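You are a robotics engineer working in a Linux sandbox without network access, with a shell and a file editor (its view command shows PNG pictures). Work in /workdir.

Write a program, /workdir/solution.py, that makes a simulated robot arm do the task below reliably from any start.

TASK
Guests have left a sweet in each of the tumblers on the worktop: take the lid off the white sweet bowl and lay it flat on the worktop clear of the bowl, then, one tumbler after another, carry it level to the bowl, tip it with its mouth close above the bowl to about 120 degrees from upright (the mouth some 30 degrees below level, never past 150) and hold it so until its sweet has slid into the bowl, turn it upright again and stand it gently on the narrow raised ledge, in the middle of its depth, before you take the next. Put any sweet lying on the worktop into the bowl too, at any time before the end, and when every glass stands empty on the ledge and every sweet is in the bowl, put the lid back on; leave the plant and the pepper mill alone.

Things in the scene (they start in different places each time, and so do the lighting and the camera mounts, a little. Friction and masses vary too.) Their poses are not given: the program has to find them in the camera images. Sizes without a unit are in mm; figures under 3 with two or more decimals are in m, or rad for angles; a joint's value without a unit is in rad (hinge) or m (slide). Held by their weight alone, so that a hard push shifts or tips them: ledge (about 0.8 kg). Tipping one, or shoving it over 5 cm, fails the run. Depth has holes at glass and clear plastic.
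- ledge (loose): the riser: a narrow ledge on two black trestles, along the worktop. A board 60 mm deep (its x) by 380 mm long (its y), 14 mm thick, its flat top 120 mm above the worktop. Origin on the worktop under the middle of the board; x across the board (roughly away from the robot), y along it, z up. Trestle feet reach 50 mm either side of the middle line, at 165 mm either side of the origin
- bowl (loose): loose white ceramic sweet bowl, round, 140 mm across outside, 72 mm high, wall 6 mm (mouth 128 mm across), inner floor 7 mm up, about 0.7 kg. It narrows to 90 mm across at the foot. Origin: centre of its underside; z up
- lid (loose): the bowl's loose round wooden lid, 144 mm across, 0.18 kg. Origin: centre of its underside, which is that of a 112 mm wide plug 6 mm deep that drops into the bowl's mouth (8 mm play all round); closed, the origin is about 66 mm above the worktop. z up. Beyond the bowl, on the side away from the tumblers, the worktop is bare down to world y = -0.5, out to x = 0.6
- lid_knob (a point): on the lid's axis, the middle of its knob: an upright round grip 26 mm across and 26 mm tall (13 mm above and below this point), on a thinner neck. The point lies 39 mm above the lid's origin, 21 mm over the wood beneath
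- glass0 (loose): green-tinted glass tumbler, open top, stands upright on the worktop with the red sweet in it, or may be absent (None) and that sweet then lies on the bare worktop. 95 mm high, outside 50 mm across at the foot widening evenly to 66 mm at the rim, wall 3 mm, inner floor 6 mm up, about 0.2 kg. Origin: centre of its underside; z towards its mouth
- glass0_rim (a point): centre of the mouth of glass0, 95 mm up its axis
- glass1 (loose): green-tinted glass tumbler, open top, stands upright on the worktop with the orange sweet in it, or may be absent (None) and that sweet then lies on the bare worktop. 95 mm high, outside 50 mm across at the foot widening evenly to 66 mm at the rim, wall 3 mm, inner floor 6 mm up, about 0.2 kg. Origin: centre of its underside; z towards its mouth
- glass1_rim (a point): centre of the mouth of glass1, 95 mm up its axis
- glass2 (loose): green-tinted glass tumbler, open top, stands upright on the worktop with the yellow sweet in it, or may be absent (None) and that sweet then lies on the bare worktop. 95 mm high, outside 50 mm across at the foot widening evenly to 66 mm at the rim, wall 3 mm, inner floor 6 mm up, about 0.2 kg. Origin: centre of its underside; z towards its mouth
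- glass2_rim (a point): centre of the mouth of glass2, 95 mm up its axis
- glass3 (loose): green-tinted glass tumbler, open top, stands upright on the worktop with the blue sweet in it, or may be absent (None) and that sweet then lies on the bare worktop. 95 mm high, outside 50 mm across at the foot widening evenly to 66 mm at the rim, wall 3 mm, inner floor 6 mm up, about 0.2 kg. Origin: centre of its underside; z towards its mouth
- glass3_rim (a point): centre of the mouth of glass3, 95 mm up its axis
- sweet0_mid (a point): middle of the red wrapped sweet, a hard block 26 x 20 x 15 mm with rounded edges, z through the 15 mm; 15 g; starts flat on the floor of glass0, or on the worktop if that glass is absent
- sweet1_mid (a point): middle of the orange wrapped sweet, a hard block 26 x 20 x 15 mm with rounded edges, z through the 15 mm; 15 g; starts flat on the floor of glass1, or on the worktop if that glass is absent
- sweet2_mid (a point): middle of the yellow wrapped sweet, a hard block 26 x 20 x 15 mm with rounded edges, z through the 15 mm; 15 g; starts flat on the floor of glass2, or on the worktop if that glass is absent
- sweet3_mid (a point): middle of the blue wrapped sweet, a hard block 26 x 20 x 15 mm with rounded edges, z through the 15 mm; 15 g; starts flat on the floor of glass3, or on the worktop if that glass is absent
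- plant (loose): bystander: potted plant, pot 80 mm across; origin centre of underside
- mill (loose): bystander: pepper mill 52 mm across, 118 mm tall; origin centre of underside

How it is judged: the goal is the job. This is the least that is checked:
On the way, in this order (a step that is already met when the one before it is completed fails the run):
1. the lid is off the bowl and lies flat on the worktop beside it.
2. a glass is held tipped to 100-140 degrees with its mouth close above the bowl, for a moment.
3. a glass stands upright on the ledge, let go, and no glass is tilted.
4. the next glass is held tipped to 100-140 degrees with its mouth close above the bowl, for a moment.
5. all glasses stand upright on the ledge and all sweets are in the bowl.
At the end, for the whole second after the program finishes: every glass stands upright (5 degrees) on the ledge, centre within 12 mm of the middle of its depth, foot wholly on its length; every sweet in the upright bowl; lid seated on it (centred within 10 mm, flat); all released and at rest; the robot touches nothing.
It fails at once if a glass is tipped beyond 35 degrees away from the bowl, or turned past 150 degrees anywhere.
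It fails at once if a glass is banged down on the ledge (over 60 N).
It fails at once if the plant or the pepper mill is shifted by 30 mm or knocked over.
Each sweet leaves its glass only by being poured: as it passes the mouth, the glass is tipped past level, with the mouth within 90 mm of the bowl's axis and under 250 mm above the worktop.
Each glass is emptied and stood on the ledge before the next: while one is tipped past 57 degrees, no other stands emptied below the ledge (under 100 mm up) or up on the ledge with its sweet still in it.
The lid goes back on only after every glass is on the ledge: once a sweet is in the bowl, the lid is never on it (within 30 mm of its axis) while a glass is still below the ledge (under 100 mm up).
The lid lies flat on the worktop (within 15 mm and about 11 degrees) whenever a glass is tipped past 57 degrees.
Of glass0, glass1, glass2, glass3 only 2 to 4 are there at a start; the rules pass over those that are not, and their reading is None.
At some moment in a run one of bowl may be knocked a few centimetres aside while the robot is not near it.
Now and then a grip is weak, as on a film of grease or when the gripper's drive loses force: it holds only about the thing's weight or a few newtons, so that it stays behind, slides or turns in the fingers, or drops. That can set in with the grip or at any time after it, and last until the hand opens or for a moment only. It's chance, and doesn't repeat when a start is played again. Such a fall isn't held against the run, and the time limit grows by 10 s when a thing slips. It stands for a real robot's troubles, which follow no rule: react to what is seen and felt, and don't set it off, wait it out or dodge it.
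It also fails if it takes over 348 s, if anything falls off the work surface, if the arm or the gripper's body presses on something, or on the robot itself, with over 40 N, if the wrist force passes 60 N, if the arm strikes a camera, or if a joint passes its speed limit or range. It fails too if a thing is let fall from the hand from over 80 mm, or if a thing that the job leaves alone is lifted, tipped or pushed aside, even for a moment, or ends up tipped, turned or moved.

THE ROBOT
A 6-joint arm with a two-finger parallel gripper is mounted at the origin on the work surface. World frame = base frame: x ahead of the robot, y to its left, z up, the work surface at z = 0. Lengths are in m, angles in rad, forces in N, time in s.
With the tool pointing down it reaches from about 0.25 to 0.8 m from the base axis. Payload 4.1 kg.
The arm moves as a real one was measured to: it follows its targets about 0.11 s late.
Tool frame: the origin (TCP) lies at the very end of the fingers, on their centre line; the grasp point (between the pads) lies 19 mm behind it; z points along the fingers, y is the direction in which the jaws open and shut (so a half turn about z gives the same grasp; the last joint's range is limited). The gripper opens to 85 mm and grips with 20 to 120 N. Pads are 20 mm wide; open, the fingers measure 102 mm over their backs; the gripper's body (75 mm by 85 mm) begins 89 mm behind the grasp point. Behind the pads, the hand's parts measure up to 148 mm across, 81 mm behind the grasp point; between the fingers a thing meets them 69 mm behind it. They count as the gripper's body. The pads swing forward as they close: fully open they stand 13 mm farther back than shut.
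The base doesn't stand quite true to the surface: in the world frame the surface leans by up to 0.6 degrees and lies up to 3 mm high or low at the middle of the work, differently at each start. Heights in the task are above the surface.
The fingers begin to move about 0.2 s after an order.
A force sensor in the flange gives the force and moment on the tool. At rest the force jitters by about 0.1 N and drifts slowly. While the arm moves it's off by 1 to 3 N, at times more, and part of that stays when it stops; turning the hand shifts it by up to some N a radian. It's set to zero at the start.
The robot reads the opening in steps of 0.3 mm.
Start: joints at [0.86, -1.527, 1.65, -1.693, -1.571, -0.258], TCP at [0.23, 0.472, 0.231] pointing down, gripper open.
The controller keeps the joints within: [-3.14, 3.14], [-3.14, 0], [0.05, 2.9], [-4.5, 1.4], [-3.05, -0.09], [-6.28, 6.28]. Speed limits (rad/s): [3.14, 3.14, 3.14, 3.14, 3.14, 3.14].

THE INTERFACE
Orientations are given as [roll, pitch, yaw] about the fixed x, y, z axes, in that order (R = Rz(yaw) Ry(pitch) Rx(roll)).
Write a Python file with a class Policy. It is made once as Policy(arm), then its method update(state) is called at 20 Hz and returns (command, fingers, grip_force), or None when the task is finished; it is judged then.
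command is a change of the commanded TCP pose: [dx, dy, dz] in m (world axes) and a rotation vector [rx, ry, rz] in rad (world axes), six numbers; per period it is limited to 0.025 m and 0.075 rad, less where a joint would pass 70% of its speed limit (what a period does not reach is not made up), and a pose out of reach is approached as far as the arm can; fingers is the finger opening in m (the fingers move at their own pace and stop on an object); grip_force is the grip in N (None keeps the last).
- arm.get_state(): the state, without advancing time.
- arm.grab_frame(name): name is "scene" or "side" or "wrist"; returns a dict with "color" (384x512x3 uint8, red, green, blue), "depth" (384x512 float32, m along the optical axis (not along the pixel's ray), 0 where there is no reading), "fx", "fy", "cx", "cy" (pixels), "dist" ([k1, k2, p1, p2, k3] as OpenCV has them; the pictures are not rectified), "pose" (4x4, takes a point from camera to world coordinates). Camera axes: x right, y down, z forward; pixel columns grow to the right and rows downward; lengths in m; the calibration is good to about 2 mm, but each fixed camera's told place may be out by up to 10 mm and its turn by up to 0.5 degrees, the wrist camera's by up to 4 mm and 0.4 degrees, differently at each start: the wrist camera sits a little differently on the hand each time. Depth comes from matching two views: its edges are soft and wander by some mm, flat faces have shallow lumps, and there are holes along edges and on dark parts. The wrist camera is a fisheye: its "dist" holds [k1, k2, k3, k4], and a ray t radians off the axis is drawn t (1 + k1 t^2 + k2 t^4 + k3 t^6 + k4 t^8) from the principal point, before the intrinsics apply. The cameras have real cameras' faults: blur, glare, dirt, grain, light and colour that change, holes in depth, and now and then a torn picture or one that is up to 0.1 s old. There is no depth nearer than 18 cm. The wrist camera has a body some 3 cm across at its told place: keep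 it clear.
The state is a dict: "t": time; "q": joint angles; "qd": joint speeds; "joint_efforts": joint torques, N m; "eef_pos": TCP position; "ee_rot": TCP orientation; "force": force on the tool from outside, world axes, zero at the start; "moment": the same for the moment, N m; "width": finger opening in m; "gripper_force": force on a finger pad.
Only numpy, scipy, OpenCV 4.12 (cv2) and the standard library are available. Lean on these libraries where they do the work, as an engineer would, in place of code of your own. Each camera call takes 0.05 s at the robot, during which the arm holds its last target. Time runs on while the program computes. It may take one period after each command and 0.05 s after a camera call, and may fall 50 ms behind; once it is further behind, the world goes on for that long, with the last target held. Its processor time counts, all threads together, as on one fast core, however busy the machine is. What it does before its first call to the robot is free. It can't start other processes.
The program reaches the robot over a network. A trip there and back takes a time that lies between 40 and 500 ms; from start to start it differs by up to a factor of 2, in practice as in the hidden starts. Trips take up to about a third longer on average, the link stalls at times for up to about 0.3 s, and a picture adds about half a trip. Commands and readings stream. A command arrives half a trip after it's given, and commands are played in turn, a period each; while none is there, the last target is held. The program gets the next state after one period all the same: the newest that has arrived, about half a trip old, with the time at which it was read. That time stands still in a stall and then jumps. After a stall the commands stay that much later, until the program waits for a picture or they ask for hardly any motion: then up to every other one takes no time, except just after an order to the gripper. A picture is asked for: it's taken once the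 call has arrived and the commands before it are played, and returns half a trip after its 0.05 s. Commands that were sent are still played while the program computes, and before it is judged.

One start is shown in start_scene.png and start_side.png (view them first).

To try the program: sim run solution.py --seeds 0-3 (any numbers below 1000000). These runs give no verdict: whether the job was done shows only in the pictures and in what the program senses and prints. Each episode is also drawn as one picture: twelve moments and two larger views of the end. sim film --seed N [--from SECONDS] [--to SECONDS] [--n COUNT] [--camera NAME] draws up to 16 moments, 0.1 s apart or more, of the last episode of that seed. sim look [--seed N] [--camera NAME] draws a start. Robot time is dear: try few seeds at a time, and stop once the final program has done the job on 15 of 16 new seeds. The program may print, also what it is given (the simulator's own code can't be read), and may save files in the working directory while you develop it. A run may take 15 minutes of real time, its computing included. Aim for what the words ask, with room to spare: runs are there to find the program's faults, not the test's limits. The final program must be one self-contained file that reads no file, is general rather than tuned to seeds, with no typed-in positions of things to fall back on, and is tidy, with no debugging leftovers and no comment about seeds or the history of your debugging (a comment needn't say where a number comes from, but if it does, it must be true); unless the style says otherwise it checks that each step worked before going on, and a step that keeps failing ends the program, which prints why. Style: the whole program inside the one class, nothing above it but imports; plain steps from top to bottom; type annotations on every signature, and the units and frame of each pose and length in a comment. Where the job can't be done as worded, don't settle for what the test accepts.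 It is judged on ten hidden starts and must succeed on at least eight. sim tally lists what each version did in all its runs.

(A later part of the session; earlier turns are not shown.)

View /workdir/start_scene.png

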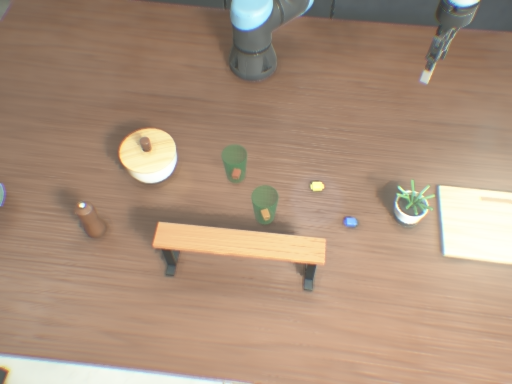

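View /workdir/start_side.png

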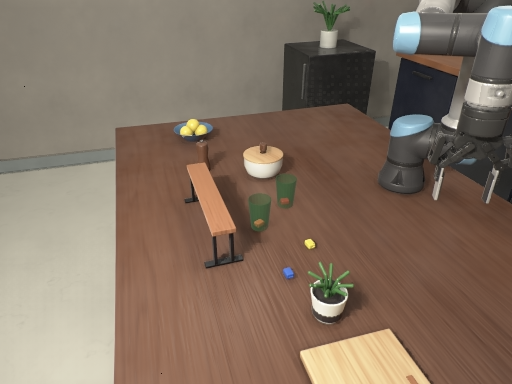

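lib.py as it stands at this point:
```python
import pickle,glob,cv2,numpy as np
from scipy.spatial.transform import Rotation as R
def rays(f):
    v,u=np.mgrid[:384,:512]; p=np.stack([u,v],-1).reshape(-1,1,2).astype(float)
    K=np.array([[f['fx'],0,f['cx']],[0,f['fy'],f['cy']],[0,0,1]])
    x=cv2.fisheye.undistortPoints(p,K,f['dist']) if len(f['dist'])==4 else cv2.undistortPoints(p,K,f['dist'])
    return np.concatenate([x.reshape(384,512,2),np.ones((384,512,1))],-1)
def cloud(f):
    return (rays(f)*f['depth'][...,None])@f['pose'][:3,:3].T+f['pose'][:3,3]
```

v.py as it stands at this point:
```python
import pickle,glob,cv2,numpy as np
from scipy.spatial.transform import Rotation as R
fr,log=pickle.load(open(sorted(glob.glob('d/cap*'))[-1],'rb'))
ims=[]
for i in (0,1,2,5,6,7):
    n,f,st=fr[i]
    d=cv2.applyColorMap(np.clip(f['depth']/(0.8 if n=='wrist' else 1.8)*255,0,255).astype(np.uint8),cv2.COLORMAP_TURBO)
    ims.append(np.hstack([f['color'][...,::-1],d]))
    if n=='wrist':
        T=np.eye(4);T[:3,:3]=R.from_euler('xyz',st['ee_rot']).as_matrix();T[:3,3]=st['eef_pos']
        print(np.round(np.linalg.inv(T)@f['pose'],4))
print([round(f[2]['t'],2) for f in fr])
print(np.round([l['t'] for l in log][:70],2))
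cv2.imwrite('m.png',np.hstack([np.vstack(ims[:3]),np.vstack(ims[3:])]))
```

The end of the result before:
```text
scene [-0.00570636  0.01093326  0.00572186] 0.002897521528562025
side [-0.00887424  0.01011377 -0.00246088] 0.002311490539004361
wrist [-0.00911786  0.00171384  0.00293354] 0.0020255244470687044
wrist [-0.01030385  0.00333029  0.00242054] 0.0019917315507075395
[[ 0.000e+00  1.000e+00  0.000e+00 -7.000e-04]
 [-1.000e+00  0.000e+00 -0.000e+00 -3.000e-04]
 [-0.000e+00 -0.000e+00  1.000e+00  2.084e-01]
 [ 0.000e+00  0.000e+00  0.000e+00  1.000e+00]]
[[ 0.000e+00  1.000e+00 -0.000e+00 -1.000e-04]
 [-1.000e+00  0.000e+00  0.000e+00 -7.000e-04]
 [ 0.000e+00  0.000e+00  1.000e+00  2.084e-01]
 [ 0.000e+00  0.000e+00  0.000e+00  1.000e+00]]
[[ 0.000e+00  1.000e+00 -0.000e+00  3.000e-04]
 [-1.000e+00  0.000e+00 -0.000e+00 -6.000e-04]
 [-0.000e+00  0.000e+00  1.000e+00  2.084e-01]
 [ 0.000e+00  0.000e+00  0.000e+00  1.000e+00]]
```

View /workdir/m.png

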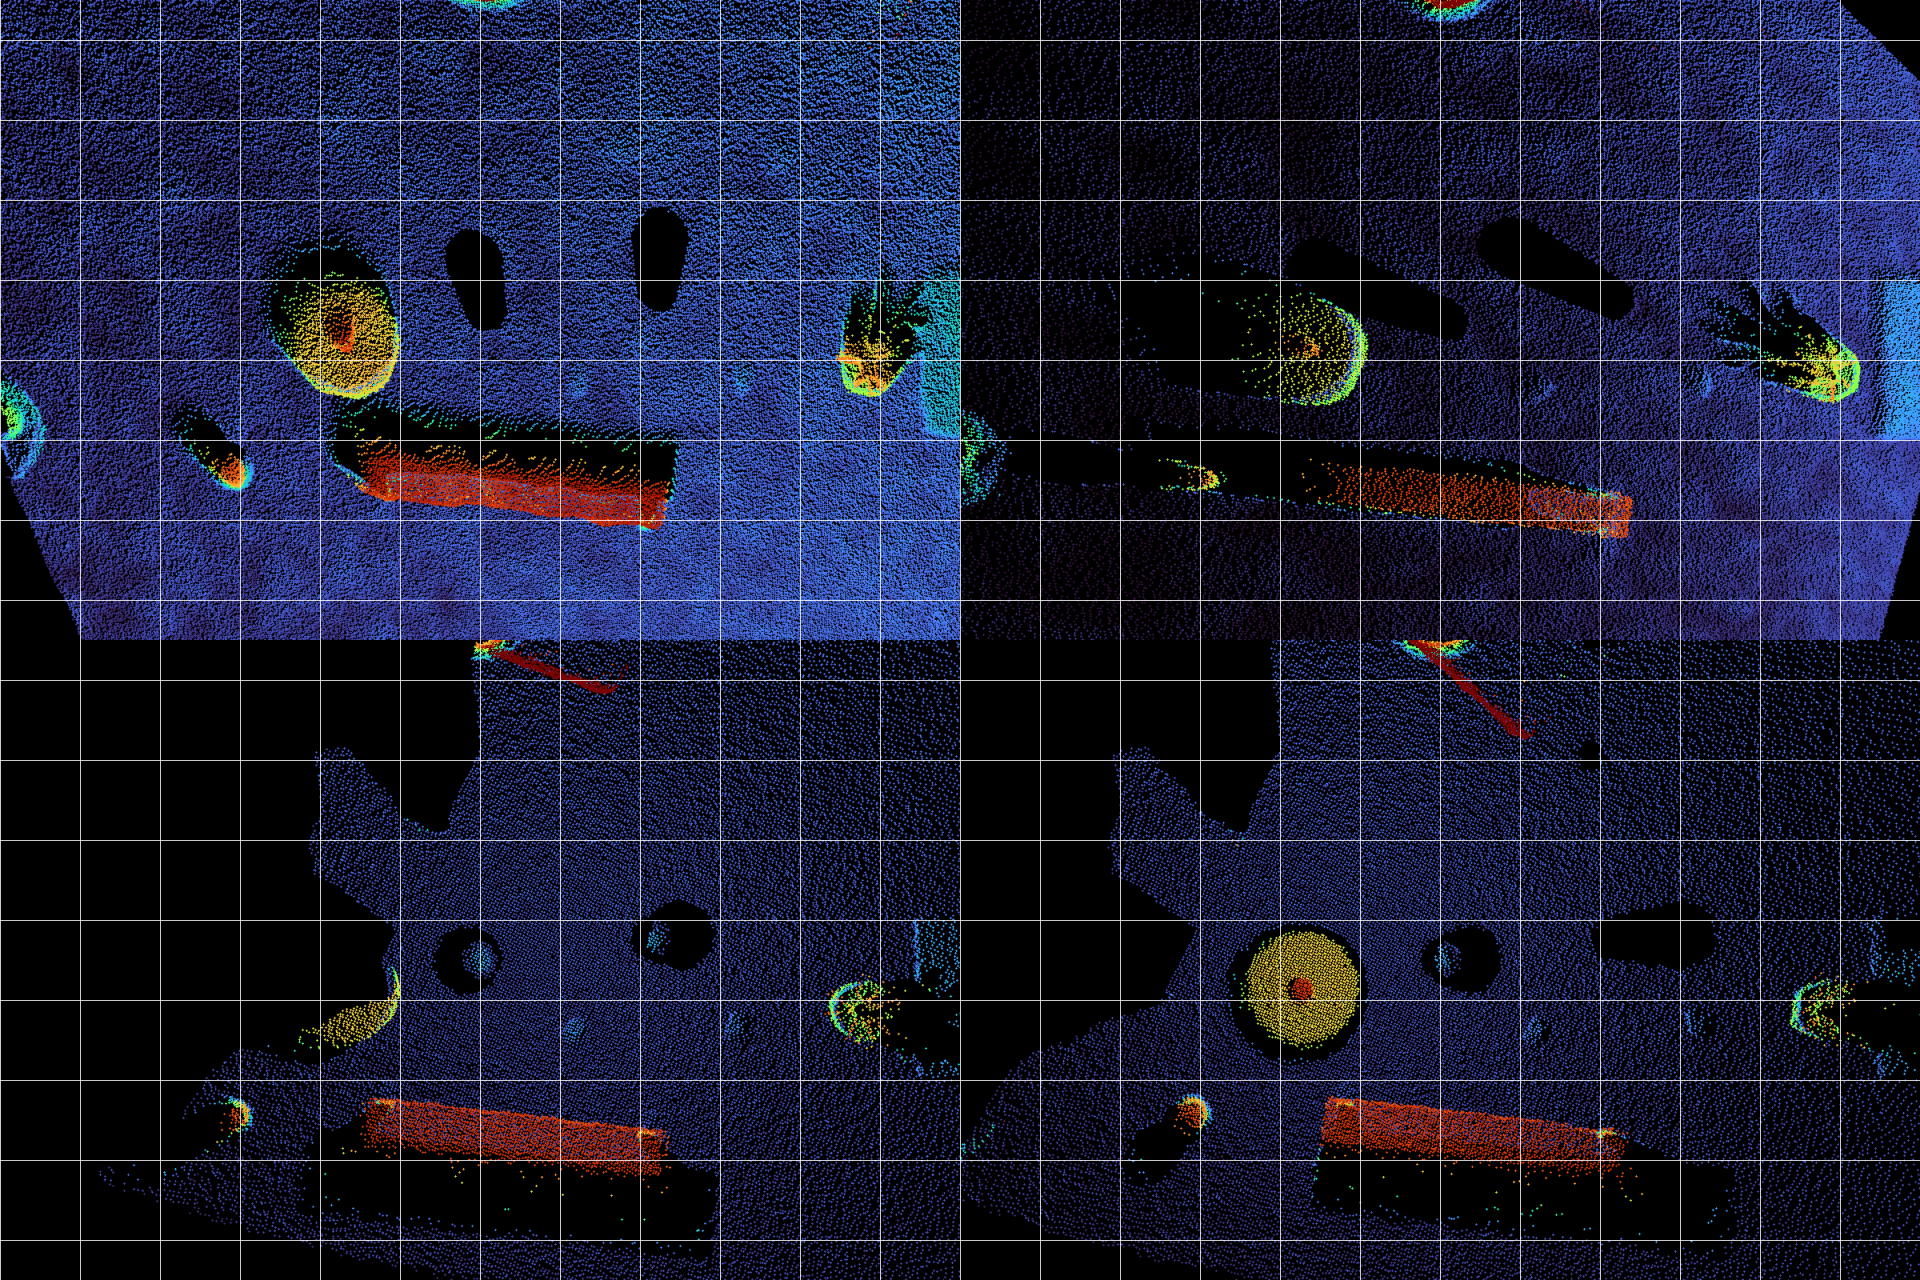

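```bash
cd /workdir; rm d/*; cat > cap.py <<'E'
import numpy as np, pickle, time, os
from scipy.spatial.transform import Rotation as R
class Policy:
    def __init__(s, arm):
        s.arm=arm; s.g=s.run(); s.fr=[]; s.log=[]; s.w=0.085
    def update(s, st):
        s.st=st; s.log.append(st)
        return next(s.g,None)
    def snap(s,names):
        for n in names:
            f=s.arm.grab_frame(n); st=s.arm.get_state(); s.fr.append((n,f,st))
    def go(s,p,psi):
        p=np.array(p); d=p-s.p; rv=np.array([0,0,psi-s.psi])
        n=int(max(np.linalg.norm(d)/0.012,np.linalg.norm(rv)/0.05,8))
        u=np.diff((1-np.cos(np.linspace(0,np.pi,n+1)))/2)
        for k in u: yield (np.r_[d*k,rv*k],s.w,40)
        s.p=p;s.psi=psi
        for k in range(30):
            yield (np.zeros(6),s.w,40)
            if np.linalg.norm(s.st['eef_pos']-p)<3e-4 and abs(s.st['qd']).max()<0.02: break
    def run(s):
        s.p=np.array(s.st['eef_pos']); s.psi=s.st['ee_rot'][2]
        s.snap(['scene','side','scene','side'])
        h=np.pi/2
        for p,a in [((0.46,0.1,0.22),h),((0.65,-0.06,0.22),h),((0.47,-0.28,0.2),h),((0.47,-0.1,0.2),-h),((0.65,0.14,0.22),-h),((0.46,0.24,0.22),-h)]:
            yield from s.go(p,a); s.snap(['wrist'])
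        s.w=0
        yield from s.go((0.38,-0.36,0.22),0)
        yield from s.go((0.38,-0.36,0.012),0)
        f0=s.st['force'].copy(); z=0.012; out=[]
        for i in range(300):
            f=s.st['force']-f0; zm=s.st['eef_pos'][2]
            if f[2]>3: break
            dz=0.0002 if zm-z<0.001 else 0
            z-=dz; yield (np.array([0,0,-dz,0,0,0]),0,40)
        for i in range(16):
            out.append((round(s.st['t'],2),round(z*1e3,2),round(s.st['eef_pos'][2]*1e3,2),round((s.st['force']-f0)[2],1)))
            yield (np.zeros(6),0,40)
        print(np.array(out).T)
        pickle.dump((s.fr,s.log),open(f'd/cap_{time.time():.2f}.pkl','wb'))
E
sim run cap.py --seeds 1-3; sim run cap.py --seeds 5-6; ls d
```

```text
seed 1: ran (24.87 s)
  peaks (forces smoothed over 0.04 s; joint_speed as a share of its limit): {'wrist_N': 25.9, 'joint_speed': 0.59}
  printed:
    [[22.57 22.62 22.67 22.72 22.77 22.82 22.88 22.93 22.98 23.02 23.07 23.12
      23.17 23.23 23.27 23.32]
     [-0.   -0.   -0.   -0.   -0.   -0.   -0.   -0.   -0.   -0.   -0.   -0.
      -0.   -0.   -0.   -0.  ]
     [ 1.11  1.08  1.05  1.01  0.96  0.92  0.92  0.92  0.92  0.92  0.92  0.92
       0.92  0.92  0.92  0.92]
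     [ 7.1   8.8  11.2  15.   20.   23.5  24.7  24.7  24.4  24.8  24.9  24.8
      24.8  24.6  24.7  24.5 ]]
seed 2: ran (25.92 s)
  peaks (forces smoothed over 0.04 s; joint_speed as a share of its limit): {'wrist_N': 25.71, 'joint_speed': 0.59}
  printed:
    [[23.64 23.69 23.73 23.77 23.84 23.88 23.93 23.98 24.03 24.08 24.12 24.18
      24.23 24.24 24.34 24.39]
     [-5.6  -5.6  -5.6  -5.6  -5.6  -5.6  -5.6  -5.6  -5.6  -5.6  -5.6  -5.6
      -5.6  -5.6  -5.6  -5.6 ]
     [-4.55 -4.58 -4.61 -4.64 -4.69 -4.71 -4.72 -4.72 -4.71 -4.71 -4.71 -4.71
      -4.71 -4.71 -4.71 -4.71]
     [ 5.    7.5  10.5  14.2  20.1  22.7  23.2  23.4  23.3  23.6  23.5  23.4
      23.4  23.3  23.4  23.2 ]]
seed 3: ran (25.89 s)
  peaks (forces smoothed over 0.04 s; joint_speed as a share of its limit): {'wrist_N': 26.52, 'joint_speed': 0.59}
  printed:
    [[23.62 23.69 23.74 23.78 23.84 23.89 23.93 23.98 24.03 24.08 24.14 24.19
      24.23 24.28 24.34 24.39]
     [-7.   -7.   -7.   -7.   -7.   -7.   -7.   -7.   -7.   -7.   -7.   -7.
      -7.   -7.   -7.   -7.  ]
     [-5.92 -5.98 -6.02 -6.05 -6.09 -6.1  -6.1  -6.1  -6.09 -6.1  -6.1  -6.1
      -6.1  -6.1  -6.1  -6.1 ]
     [ 3.8   9.4  13.7  17.1  22.3  23.2  23.7  23.7  23.5  23.6  23.4  23.5
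      23.5  23.5  23.3  23.4 ]]
seed 1 drawn, picture: /workdir/pics/film_4_1.png
seed 2 drawn, picture: /workdir/pics/film_4_2.png
seed 3 drawn, picture: /workdir/pics/film_4_3.png
3 run
seed 5: ran (26.52 s)
  peaks (forces smoothed over 0.04 s; joint_speed as a share of its limit): {'wrist_N': 24.13, 'joint_speed': 0.59}
  printed:
    [[24.21 24.27 24.32 24.38 24.43 24.48 24.52 24.57 24.62 24.68 24.73 24.77
      24.82 24.88 24.93 24.98]
     [-6.2  -6.2  -6.2  -6.2  -6.2  -6.2  -6.2  -6.2  -6.2  -6.2  -6.2  -6.2
      -6.2  -6.2  -6.2  -6.2 ]
     [-5.19 -5.25 -5.26 -5.29 -5.34 -5.37 -5.37 -5.37 -5.37 -5.37 -5.37 -5.37
      -5.37 -5.37 -5.37 -5.37]
     [ 3.5   8.3   9.4  13.   17.5  20.8  22.1  22.1  21.8  21.9  21.9  21.9
      21.8  22.2  21.6  21.8 ]]
seed 6: ran (23.92 s)
  peaks (forces smoothed over 0.04 s; joint_speed as a share of its limit): {'wrist_N': 23.64, 'joint_speed': 0.59}
  printed:
    [[21.65 21.69 21.75 21.8  21.85 21.9  21.96 22.01 22.05 22.1  22.15 22.2
      22.26 22.3  22.36 22.41]
     [ 1.4   1.4   1.4   1.4   1.4   1.4   1.4   1.4   1.4   1.4   1.4   1.4
       1.4   1.4   1.4   1.4 ]
     [ 2.39  2.35  2.32  2.3   2.26  2.24  2.25  2.25  2.24  2.24  2.24  2.24
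       2.24  2.24  2.24  2.24]
     [ 6.8  10.6  13.2  15.5  19.3  20.9  20.9  21.1  21.   20.9  21.1  21.2
      21.1  21.1  21.   21.1 ]]
seed 5 drawn, picture: /workdir/pics/film_6_5.png
seed 6 drawn, picture: /workdir/pics/film_6_6.png
2 run
cap_1799224585.25.pkl
cap_1799224585.74.pkl
cap_1799224587.15.pkl
cap_1799224612.66.pkl
cap_1799224612.85.pkl
```

```bash
cd /workdir; cat > v.py <<'E'
from lib import *
rows=[]
for fn in sorted(glob.glob('d/cap*')):
    fr,log=pickle.load(open(fn,'rb'))
    print(log[-1]['eef_pos'], np.diff([f[2]['t'] for f in fr[:4]]))
    row=[]
    for i in (0,4,7):
        n,f,st=fr[i]; P=cloud(f)
        d=cv2.applyColorMap(np.clip((P[...,2]+.01)/.1*255,0,255).astype(np.uint8),cv2.COLORMAP_TURBO); d[f['depth']==0]=255
        row+=[f['color'][40:300,90:430,::-1],d[40:300,90:430]]
    rows.append(np.hstack(row))
cv2.imwrite('m.png',np.vstack(rows))
E
python3 v.py
```

View /workdir/m.png

```text
[ 0.38005239 -0.36018189 -0.00609655] [0.2583 0.2833 0.2667]
[ 0.38006659 -0.36018175 -0.00471183] [0.2833 0.25   0.2583]
[ 0.38006859 -0.36019906  0.00092008] [0.3083 0.2917 0.325 ]
[ 0.38005567 -0.36016156 -0.00537297] [0.2833 0.2917 0.2916]
[ 0.38006353 -0.36018131  0.00224697] [0.2666 0.2667 0.225 ]
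```

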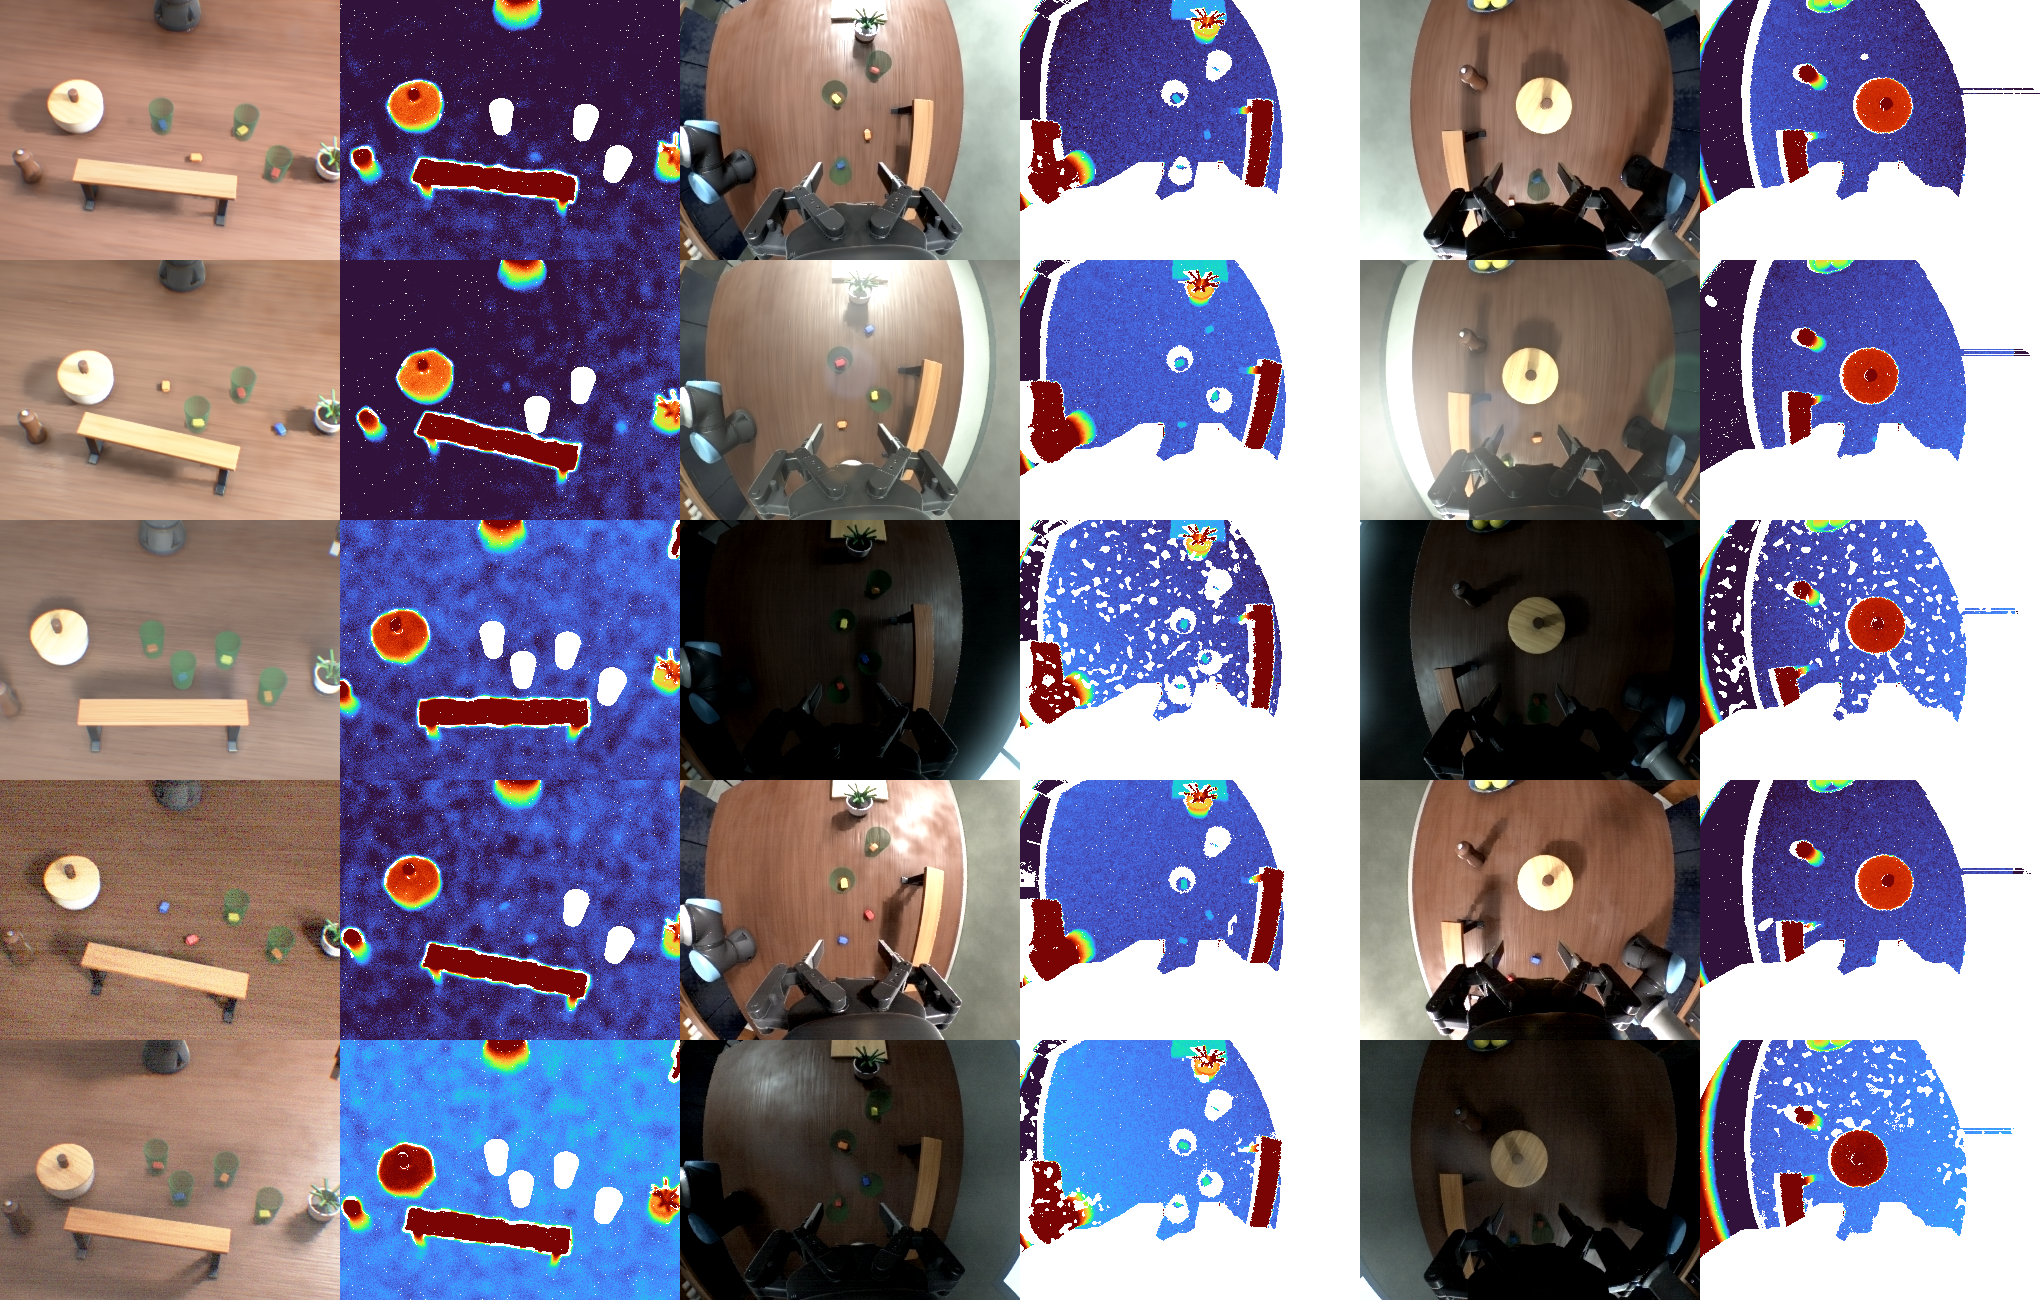

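```bash
cd /workdir; cat > p.py <<'E'
from lib import *
from types import SimpleNamespace as NS
from scipy.optimize import least_squares
from scipy.special import expit
import time
RC={}
CELL=0.002; ORG=np.array([0.1,-0.6]); SH=(375,600)
def view(n,f,st,normal=np.array([0,0,1.])):
    K=np.array([[f['fx'],0,f['cx']],[0,f['fy'],f['cy']],[0,0,1]])
    key=(n,f['fx'],f['cx'])
    if key not in RC:
        r=rays(f); v,u=np.mgrid[:384,:512]
        if n=='wrist': r[np.hypot(u-f['cx'],v-f['cy'])>1.25*f['fx']]=np.nan
        RC[key]=r.astype(np.float32)
    r=RC[key]; d=np.where(f['depth']>0,f['depth'],np.nan)
    T=f['pose'].copy(); C=r*d[...,None]
    P=C[::3,::3].reshape(-1,3)@T[:3,:3].T+T[:3,3]
    P=P[(abs(P[:,2])<0.03)&(P[:,0]>0.2)&(np.hypot(P[:,0],P[:,1])<0.8)&(np.linalg.norm(P[:,:2]-T[:2,3],axis=1)<(0.35 if n=='wrist' else 9))&(abs(P[:,1])<0.45)]
    A=np.c_[P[:,:2],np.ones(len(P))]; keep=np.ones(len(P),bool)
    for k in range(5):
        c=np.linalg.lstsq(A[keep],P[keep,2],rcond=None)[0]; e=abs(P[:,2]-A@c); keep=e<3*np.median(e)
    nn=np.r_[-c[:2],1]; nn/=np.linalg.norm(nn)
    h=T[2,3]-c@[T[0,3],T[1,3],1]
    T[:3,:3]=R.align_vectors([normal],[nn])[0].as_matrix()@T[:3,:3]
    # table frame
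    Rt=R.align_vectors([[0,0,1.]],[normal])[0].as_matrix()
    T[:3]=Rt@T[:3]; T[2,3]=h
    return NS(name=n,K=K,dist=f['dist'],rays=r,depth=d,pose=T,pts=C@T[:3,:3].T+T[:3,3],color=f['color'],plane=c,st=st)
def plan(v,img,z):
    G=np.array([[0,CELL,ORG[0]-v.pose[0,3]],[CELL,0,ORG[1]-v.pose[1,3]],[0,0,z-v.pose[2,3]]])
    H=v.pose[:3,:3].T@G
    L=cv2.fisheye if v.name=='wrist' else cv2
    mx,my=L.initUndistortRectifyMap(v.K,v.dist,np.eye(3),np.linalg.inv(H),SH[::-1],cv2.CV_32FC1)
    return cv2.remap(img.astype(np.float32),mx,my,cv2.INTER_LINEAR)
def xy(rc): return ORG+CELL*np.array(rc)
def disc(r):
    k=int(r/CELL); y,x=np.mgrid[-k:k+1,-k:k+1]; m=(np.hypot(x,y)*CELL<=r).astype(np.float32); return m/m.sum()
def top(v,z,tol=0.012): return plan(v,abs(v.pts[...,2]-z)<tol,z)
def lid(v,z=0.084):
    m=plan(v,abs(v.pts[...,2]-z-0.015)<0.027,z); s=cv2.filter2D(m,-1,disc(0.072)); rc=np.unravel_index(s.argmax(),SH)
    c=xy(rc); g=np.stack(np.mgrid[:SH[0],:SH[1]],-1)*CELL+ORG
    m=cv2.morphologyEx(m,cv2.MORPH_CLOSE,np.ones((7,7)))
    for k in range(2):
        w=m*(np.linalg.norm(g-c,axis=-1)<0.08); c=(g*w[...,None]).sum((0,1))/w.sum()
    return c,s.max(),np.sqrt(w.sum()/np.pi)*CELL
def ledge(v):
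    m=(top(v,0.12)>0.5).astype(np.uint8); m=cv2.morphologyEx(m,cv2.MORPH_CLOSE,np.ones((3,3)));m=cv2.morphologyEx(m,cv2.MORPH_OPEN,np.ones((7,7)))
    n,l,s,_=cv2.connectedComponentsWithStats(m); k=1+s[1:,4].argmax(); p=xy(np.argwhere(l==k))
    c=p.mean(0); a=np.linalg.svd(p-c,full_matrices=False)[2][0]; a*=np.sign(a[1]); t=(p-c)@a; lo,hi=np.percentile(t,[.5,99.5])
    return c+a*(lo+hi)/2,np.degrees(np.arctan2(-a[0],a[1])),hi-lo,len(p)*CELL**2/(hi-lo)
def holes(v):
    h=np.isnan(v.depth).astype(np.uint8); return cv2.morphologyEx(h,cv2.MORPH_OPEN,cv2.getStructuringElement(cv2.MORPH_ELLIPSE,(7,7)))
def glasses(v):
    h=holes(v); s=np.mean([cv2.filter2D(plan(v,h,z),-1,disc(r)) for z,r in((0,.025),(.095,.033))],0); out=[]
    while s.max()>0.75:
        rc=np.unravel_index(s.argmax(),SH); out.append((xy(rc),s.max())); cv2.circle(s,(int(rc[1]),int(rc[0])),int(0.06/CELL),0,-1)
    return sorted(out,key=lambda a:a[0][1])
an=np.linspace(0,2*np.pi,20,endpoint=False); ring=np.c_[np.cos(an),np.sin(an)]
GL=np.r_[np.c_[.025*ring,0*an],np.c_[.033*ring,0*an+.095]]
def sd(v,W,px):
    c=(W-v.pose[:3,3])@v.pose[:3,:3]; q=c[:,:2]/c[:,2:]
    h=q[cv2.convexHull(q.astype(np.float32),returnPoints=False)[:,0]]; e=np.roll(h,-1,0)-h; n=np.c_[e[:,1],-e[:,0]]/np.linalg.norm(e,axis=1)[:,None]
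    return (px@n.T-(n*h).sum(1)).max(1)*c[:,2].mean()
def fitg(vs,c):
    D=[]
    for v in vs:
        W=GL+[*c,0]; cc=(W.mean(0)-v.pose[:3,3])@v.pose[:3,:3]; r=v.rays[...,:2]
        m=np.linalg.norm(r-cc[:2]/cc[2],axis=-1)<0.09/cc[2]; px=r[m]; h=holes(v)[m]>0
        bg=(v.pts[...,2][m]<0.02)|(v.depth[m]>cc[2]+.06); k=(h|bg)&(abs(sd(v,W,px))<0.02); D.append((v,px[k],h[k]))
    for w in(0.003,0.001):
        s=least_squares(lambda c:np.concatenate([expit(-sd(v,GL+[*c,0],px)/w)-h for v,px,h in D]),c,x_scale=.01,diff_step=1e-4,xtol=1e-4,ftol=1e-3); c=s.x
    return c,np.mean(s.fun**2)
if __name__=='__main__':
  np.set_printoptions(precision=1,suppress=True,linewidth=200)
  for fn in sorted(glob.glob('d/cap*')):
    fr,log=pickle.load(open(fn,'rb')); print('touch',log[-1]['eef_pos'][2]*1e3)
    V=[view(*f) for f in fr]
    pl=np.array([v.plane for v in V[4:]]); c=pl.mean(0); print('slopes mrad',pl[:,:2].T*1e3, 'h',(pl@[.38,-.36,1])*1e3, c@[.38,-.36,1]*1e3)
    nn=np.r_[-c[:2],1]; nn/=np.linalg.norm(nn); t=time.time(); V=[view(*f,nn) for f in fr]; 
    for i in (0,1,6,7): c,s,r=lid(V[i]); print(' lid',i,c*1e3,round(s,2),round(r*1e3,1))
    for i in (0,2,1,5,8): c,a,L,W=ledge(V[i]); print(' ledge',i,c*1e3,np.array([a,L*1e3,W*1e3]))
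    for c,s in glasses(V[0]):
        print(' glass',round(s,2),c*1e3,end=' ')
        for i in (0,2,1,4,5,9,8):
            try: g,e=fitg([V[i]],c); print(i,(g-c)*1e3,round(e,3),end=' ')
            except Exception as ex: print(i,'x',end=' ')
        print()
E
python3 p.py
```

```text
touch -6.096546773271764
slopes mrad [[ 4.3  3.9  3.3  8.  10.2 10.5]
 [-4.9 -3.8 -2.1  4.1  1.9  1.9]] h [-1.4 -2.  -4.3 -5.4 -5.2 -4.8] -3.8564043918345465
 lid 0 [ 442.9 -209.1] 0.85 67.1
 lid 1 [ 439.8 -185.3] 0.85 68.2
 lid 6 [ 437.3 -211.2] 0.91 69.2
 lid 7 [ 435.3 -212.5] 0.92 69.2
 ledge 0 [655.6  42.5] [  1.4 367.1  55.6]
 ledge 2 [655.3  42.7] [  1.1 366.4  55.1]
 ledge 1 [656.1  64.1] [  0.9 364.5  51.9]
 ledge 5 [658.1  43.2] [  1.  374.   57.9]
 ledge 8 [655.3  43.9] [  1.2 372.8  58.9]
 glass 0.97 [430.  20.] 0 [1.4 0.5] 0.01 2 [1.3 0.9] 0.01 1 [3.8 7.2] 0.011 4 [8.7 1.8] 0.055 5 [8.1 2.5] 0.02 9 [4.8 0.1] 0.03 8 [4.3 0.8] 0.012 
 glass 0.97 [418. 242.] 0 [-0.4  0.6] 0.01 2 [-0.5  1. ] 0.01 1 [3.3 7.2] 0.015 4 [7.3 3.2] 0.083 5 [7.9 2.3] 0.013 9 [4.8 1.5] 0.147 8 [2.5 3.2] 0.185 
 glass 0.97 [534. 332.] 0 [ 0.5 -0.3] 0.01 2 [0.4 0.1] 0.01 1 [4.5 5.2] 0.034 4 [9.3 1.2] 0.015 5 [8.7 1.3] 0.012 9 [14.4  2.1] 0.15 8 [  5.2 -12. ] 0.566 
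touch -4.7118273606469065
slopes mrad [[ 2.6  1.8  1.2 -6.3 -4.4 -2.9]
 [ 1.9  2.6  4.1  5.6  4.1  3.5]] h [-0.3 -1.5 -2.3 -1.5  0.4 -0.1] -0.8883543307045483
 lid 0 [ 471.9 -182.1] 0.88 68.0
 lid 1 [ 487.3 -157.5] 0.82 66.5
 lid 6 [ 471.9 -188.3] 0.89 68.1
 lid 7 [ 470.5 -182.8] 0.89 68.5
 ledge 0 [657.5  45.4] [ -5.8 368.9  55.1]
 ledge 2 [657.4  45.1] [ -5.8 371.7  54.6]
 ledge 1 [671.6  64.4] [ -5.2 366.   51. ]
 ledge 5 [663.3  43.5] [ -5.8 369.2  57.9]
 ledge 8 [660.8  49.9] [ -5.8 366.9  57.6]
 glass 0.98 [536. 124.] 0 [-0.6 -0.1] 0.01 2 [-0.7 -1.3] 0.01 1 [14.8  5.3] 0.01 4 [ 8.2 -2.8] 0.033 5 [10.2 -2.5] 0.033 9 [4.9 2.7] 0.065 8 [6.3 3.4] 0.034 
 glass 0.97 [426. 230.] 0 [ 0.4 -0.6] 0.01 2 [ 0.4 -1.7] 0.01 1 [16.6  4.3] 0.011 4 [10.7 -3.4] 0.125 5 [12.3 -4.3] 0.016 9 [7.1 1.7] 0.092 8 [9.1 1.8] 0.091 
touch 0.9200761483312593
slopes mrad [[-11.3 -12.9 -13.6 -11.7  -9.2  -8.6]
 [ -7.4  -7.1  -5.5  -0.2  -1.6  -2.6]] h [4.1 3.6 1.6 1.1 1.4 1.9] 2.280037027240855
 lid 0 [ 462.2 -211.6] 0.89 68.5
 lid 1 [ 452.9 -195.2] 0.9 70.1
 lid 6 [ 449.4 -214.2] 0.91 69.2
 lid 7 [ 453.7 -211.5] 0.92 69.5
 ledge 0 [674.6  83.8] [  6.3 366.2  56.1]
 ledge 2 [675.   83.2] [  6.4 365.2  55.6]
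 ledge 1 [669.7  93.6] [  5.2 377.6  54. ]
 ledge 5 [667.7  85.8] [  6.  370.   58.1]
 ledge 8 [671.9  81.1] [  6.2 359.9  58.2]
 glass 0.96 [436.  24.] 0 [ 0.8 -0.8] 0.011 2 [ 1.1 -0.9] 0.011 1 [-1.9  2.7] 0.128 4 [-3.2  1.3] 0.167 5 [-3.1  2.5] 0.018 9 [-0.3  4.7] 0.04 8 [-2.   3.9] 0.118 
 glass 0.96 [520. 112.] 0 [ 0.5 -0.8] 0.01 2 [ 0.8 -0.9] 0.01 1 [-3.2  2.3] 0.1 4 [-2.4  2.3] 0.116 5 [-4.5  3. ] 0.062 9 [0.2 4.9] 0.104 8 [-0.9  4.9] 0.045 
 glass 0.96 [448. 218.] 0 [ 1. -1.] 0.01 2 [ 1.3 -1.1] 0.01 1 [-0.6  3.8] 0.098 4 [-3.4  4.4] 0.086 5 [-2.9  3.6] 0.043 9 [-0.4  5.8] 0.085 8 [-0.9  6.2] 0.118 
 glass 0.97 [544. 330.] 0 [0.6 0.2] 0.01 2 [0.9 0.1] 0.01 1 [-1.5  3.6] 0.075 4 [-3.2  4.9] 0.052 5 [-2.7  4.9] 0.065 9 [11.  10.8] 0.2 8 [  3.5 -10.8] 0.57 
touch -5.372973611392454
slopes mrad [[-2.5 -2.1 -3.5 -5.4 -3.5 -2.7]
 [ 3.3  3.2  5.6  6.5  5.4  5.2]] h [-2.5 -3.  -4.6 -4.2 -2.8 -2.9] -3.345699366252219
 lid 0 [ 441.2 -218.2] 0.9 68.8
 lid 1 [ 436.2 -208.6] 0.87 68.7
 lid 6 [ 435.4 -213.5] 0.9 68.8
 lid 7 [ 432.7 -218.7] 0.9 68.5
 ledge 0 [679.5  74. ] [ -2.5 366.4  55.3]
 ledge 2 [679.7  73.6] [ -2.3 369.7  54.8]
 ledge 1 [676.1  80.1] [ -2.9 365.3  49.5]
 ledge 5 [679.9  81.2] [ -3.3 368.4  57.4]
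 ledge 8 [676.5  73.8] [ -3.1 367.4  56.5]
 glass 0.97 [436. 216.] 0 [0.7 0.8] 0.01 2 [0.1 1.2] 0.009 1 [ 1.2 -3.4] 0.085 4 [7.5 9.5] 0.072 5 [8.7 9.8] 0.008 9 [2.7 3.2] 0.075 8 [2.5 5.5] 0.143 
 glass 0.98 [530. 336.] 0 [0.5 0.1] 0.01 2 [0.1 0.4] 0.01 1 [-0.3 -6. ] 0.073 4 [7.8 6.6] 0.013 5 [8.2 6.4] 0.017 9 [12.3  1.4] 0.223 8 [  4.8 -11.8] 0.566 
touch 2.2469650579515394
slopes mrad [[-11.6 -11.  -12.9 -10.4  -8.4  -6.6]
 [ -6.7  -6.   -3.5   2.6   1.8   0.9]] h [10.8  9.8  7.4  6.4  6.6  6.8] 7.961736593967931
 lid 0 [ 511.  -192.6] 0.84 66.7
 lid 1 [ 495.7 -169.7] 0.85 67.7
 lid 6 [ 499.6 -194.5] 0.91 69.1
 lid 7 [ 496.4 -175.8] 0.9 68.7
 ledge 0 [677.6  47.4] [ -1.6 368.4  53.8]
 ledge 2 [676.2  47.8] [ -1.2 371.6  54.7]
 ledge 1 [665.5  61.2] [ -1.5 378.6  52.3]
 ledge 5 [671.6  50.4] [ -2.  368.3  57.6]
 ledge 8 [668.3  48.6] [ -1.8 370.1  58.2]
 glass 0.96 [428.  30.] 0 [ 1.3 -0.9] 0.019 2 [ 0.3 -0.9] 0.02 1 [-11.2   7. ] 0.172 4 [-0.9  3.7] 0.095 5 [-0.8  3.9] 0.016 9 [-6.1  3.3] 0.027 8 [-5.1  2.1] 0.018 
 glass 0.97 [520. 106.] 0 [-0.5  0.1] 0.017 2 [-1.4  0.1] 0.017 1 [-12.3   7.5] 0.03 4 [-1.5  5.2] 0.118 5 [-1.5  4.2] 0.018 9 [-6.8  3.8] 0.097 8 [-6.6  3.3] 0.017 
 glass 0.96 [446. 214.] 0 [ 0.3 -0.8] 0.01 2 [-0.6 -0.8] 0.01 1 [-10.    7.9] 0.181 4 [-0.4  4.9] 0.064 5 [-0.2  3.3] 0.024 9 [-6.4  3.9] 0.072 8 [-4.4  2.1] 0.126 
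 glass 0.96 [538. 326.] 0 [ 1.3 -0.3] 0.011 2 [ 0.4 -0.2] 0.011 1 [-8.3  7.6] 0.056 4 [1.4 4.5] 0.013 5 [1.4 3.4] 0.014 9 [7.1 7.8] 0.243 8 [  4.3 -12. ] 0.565
```

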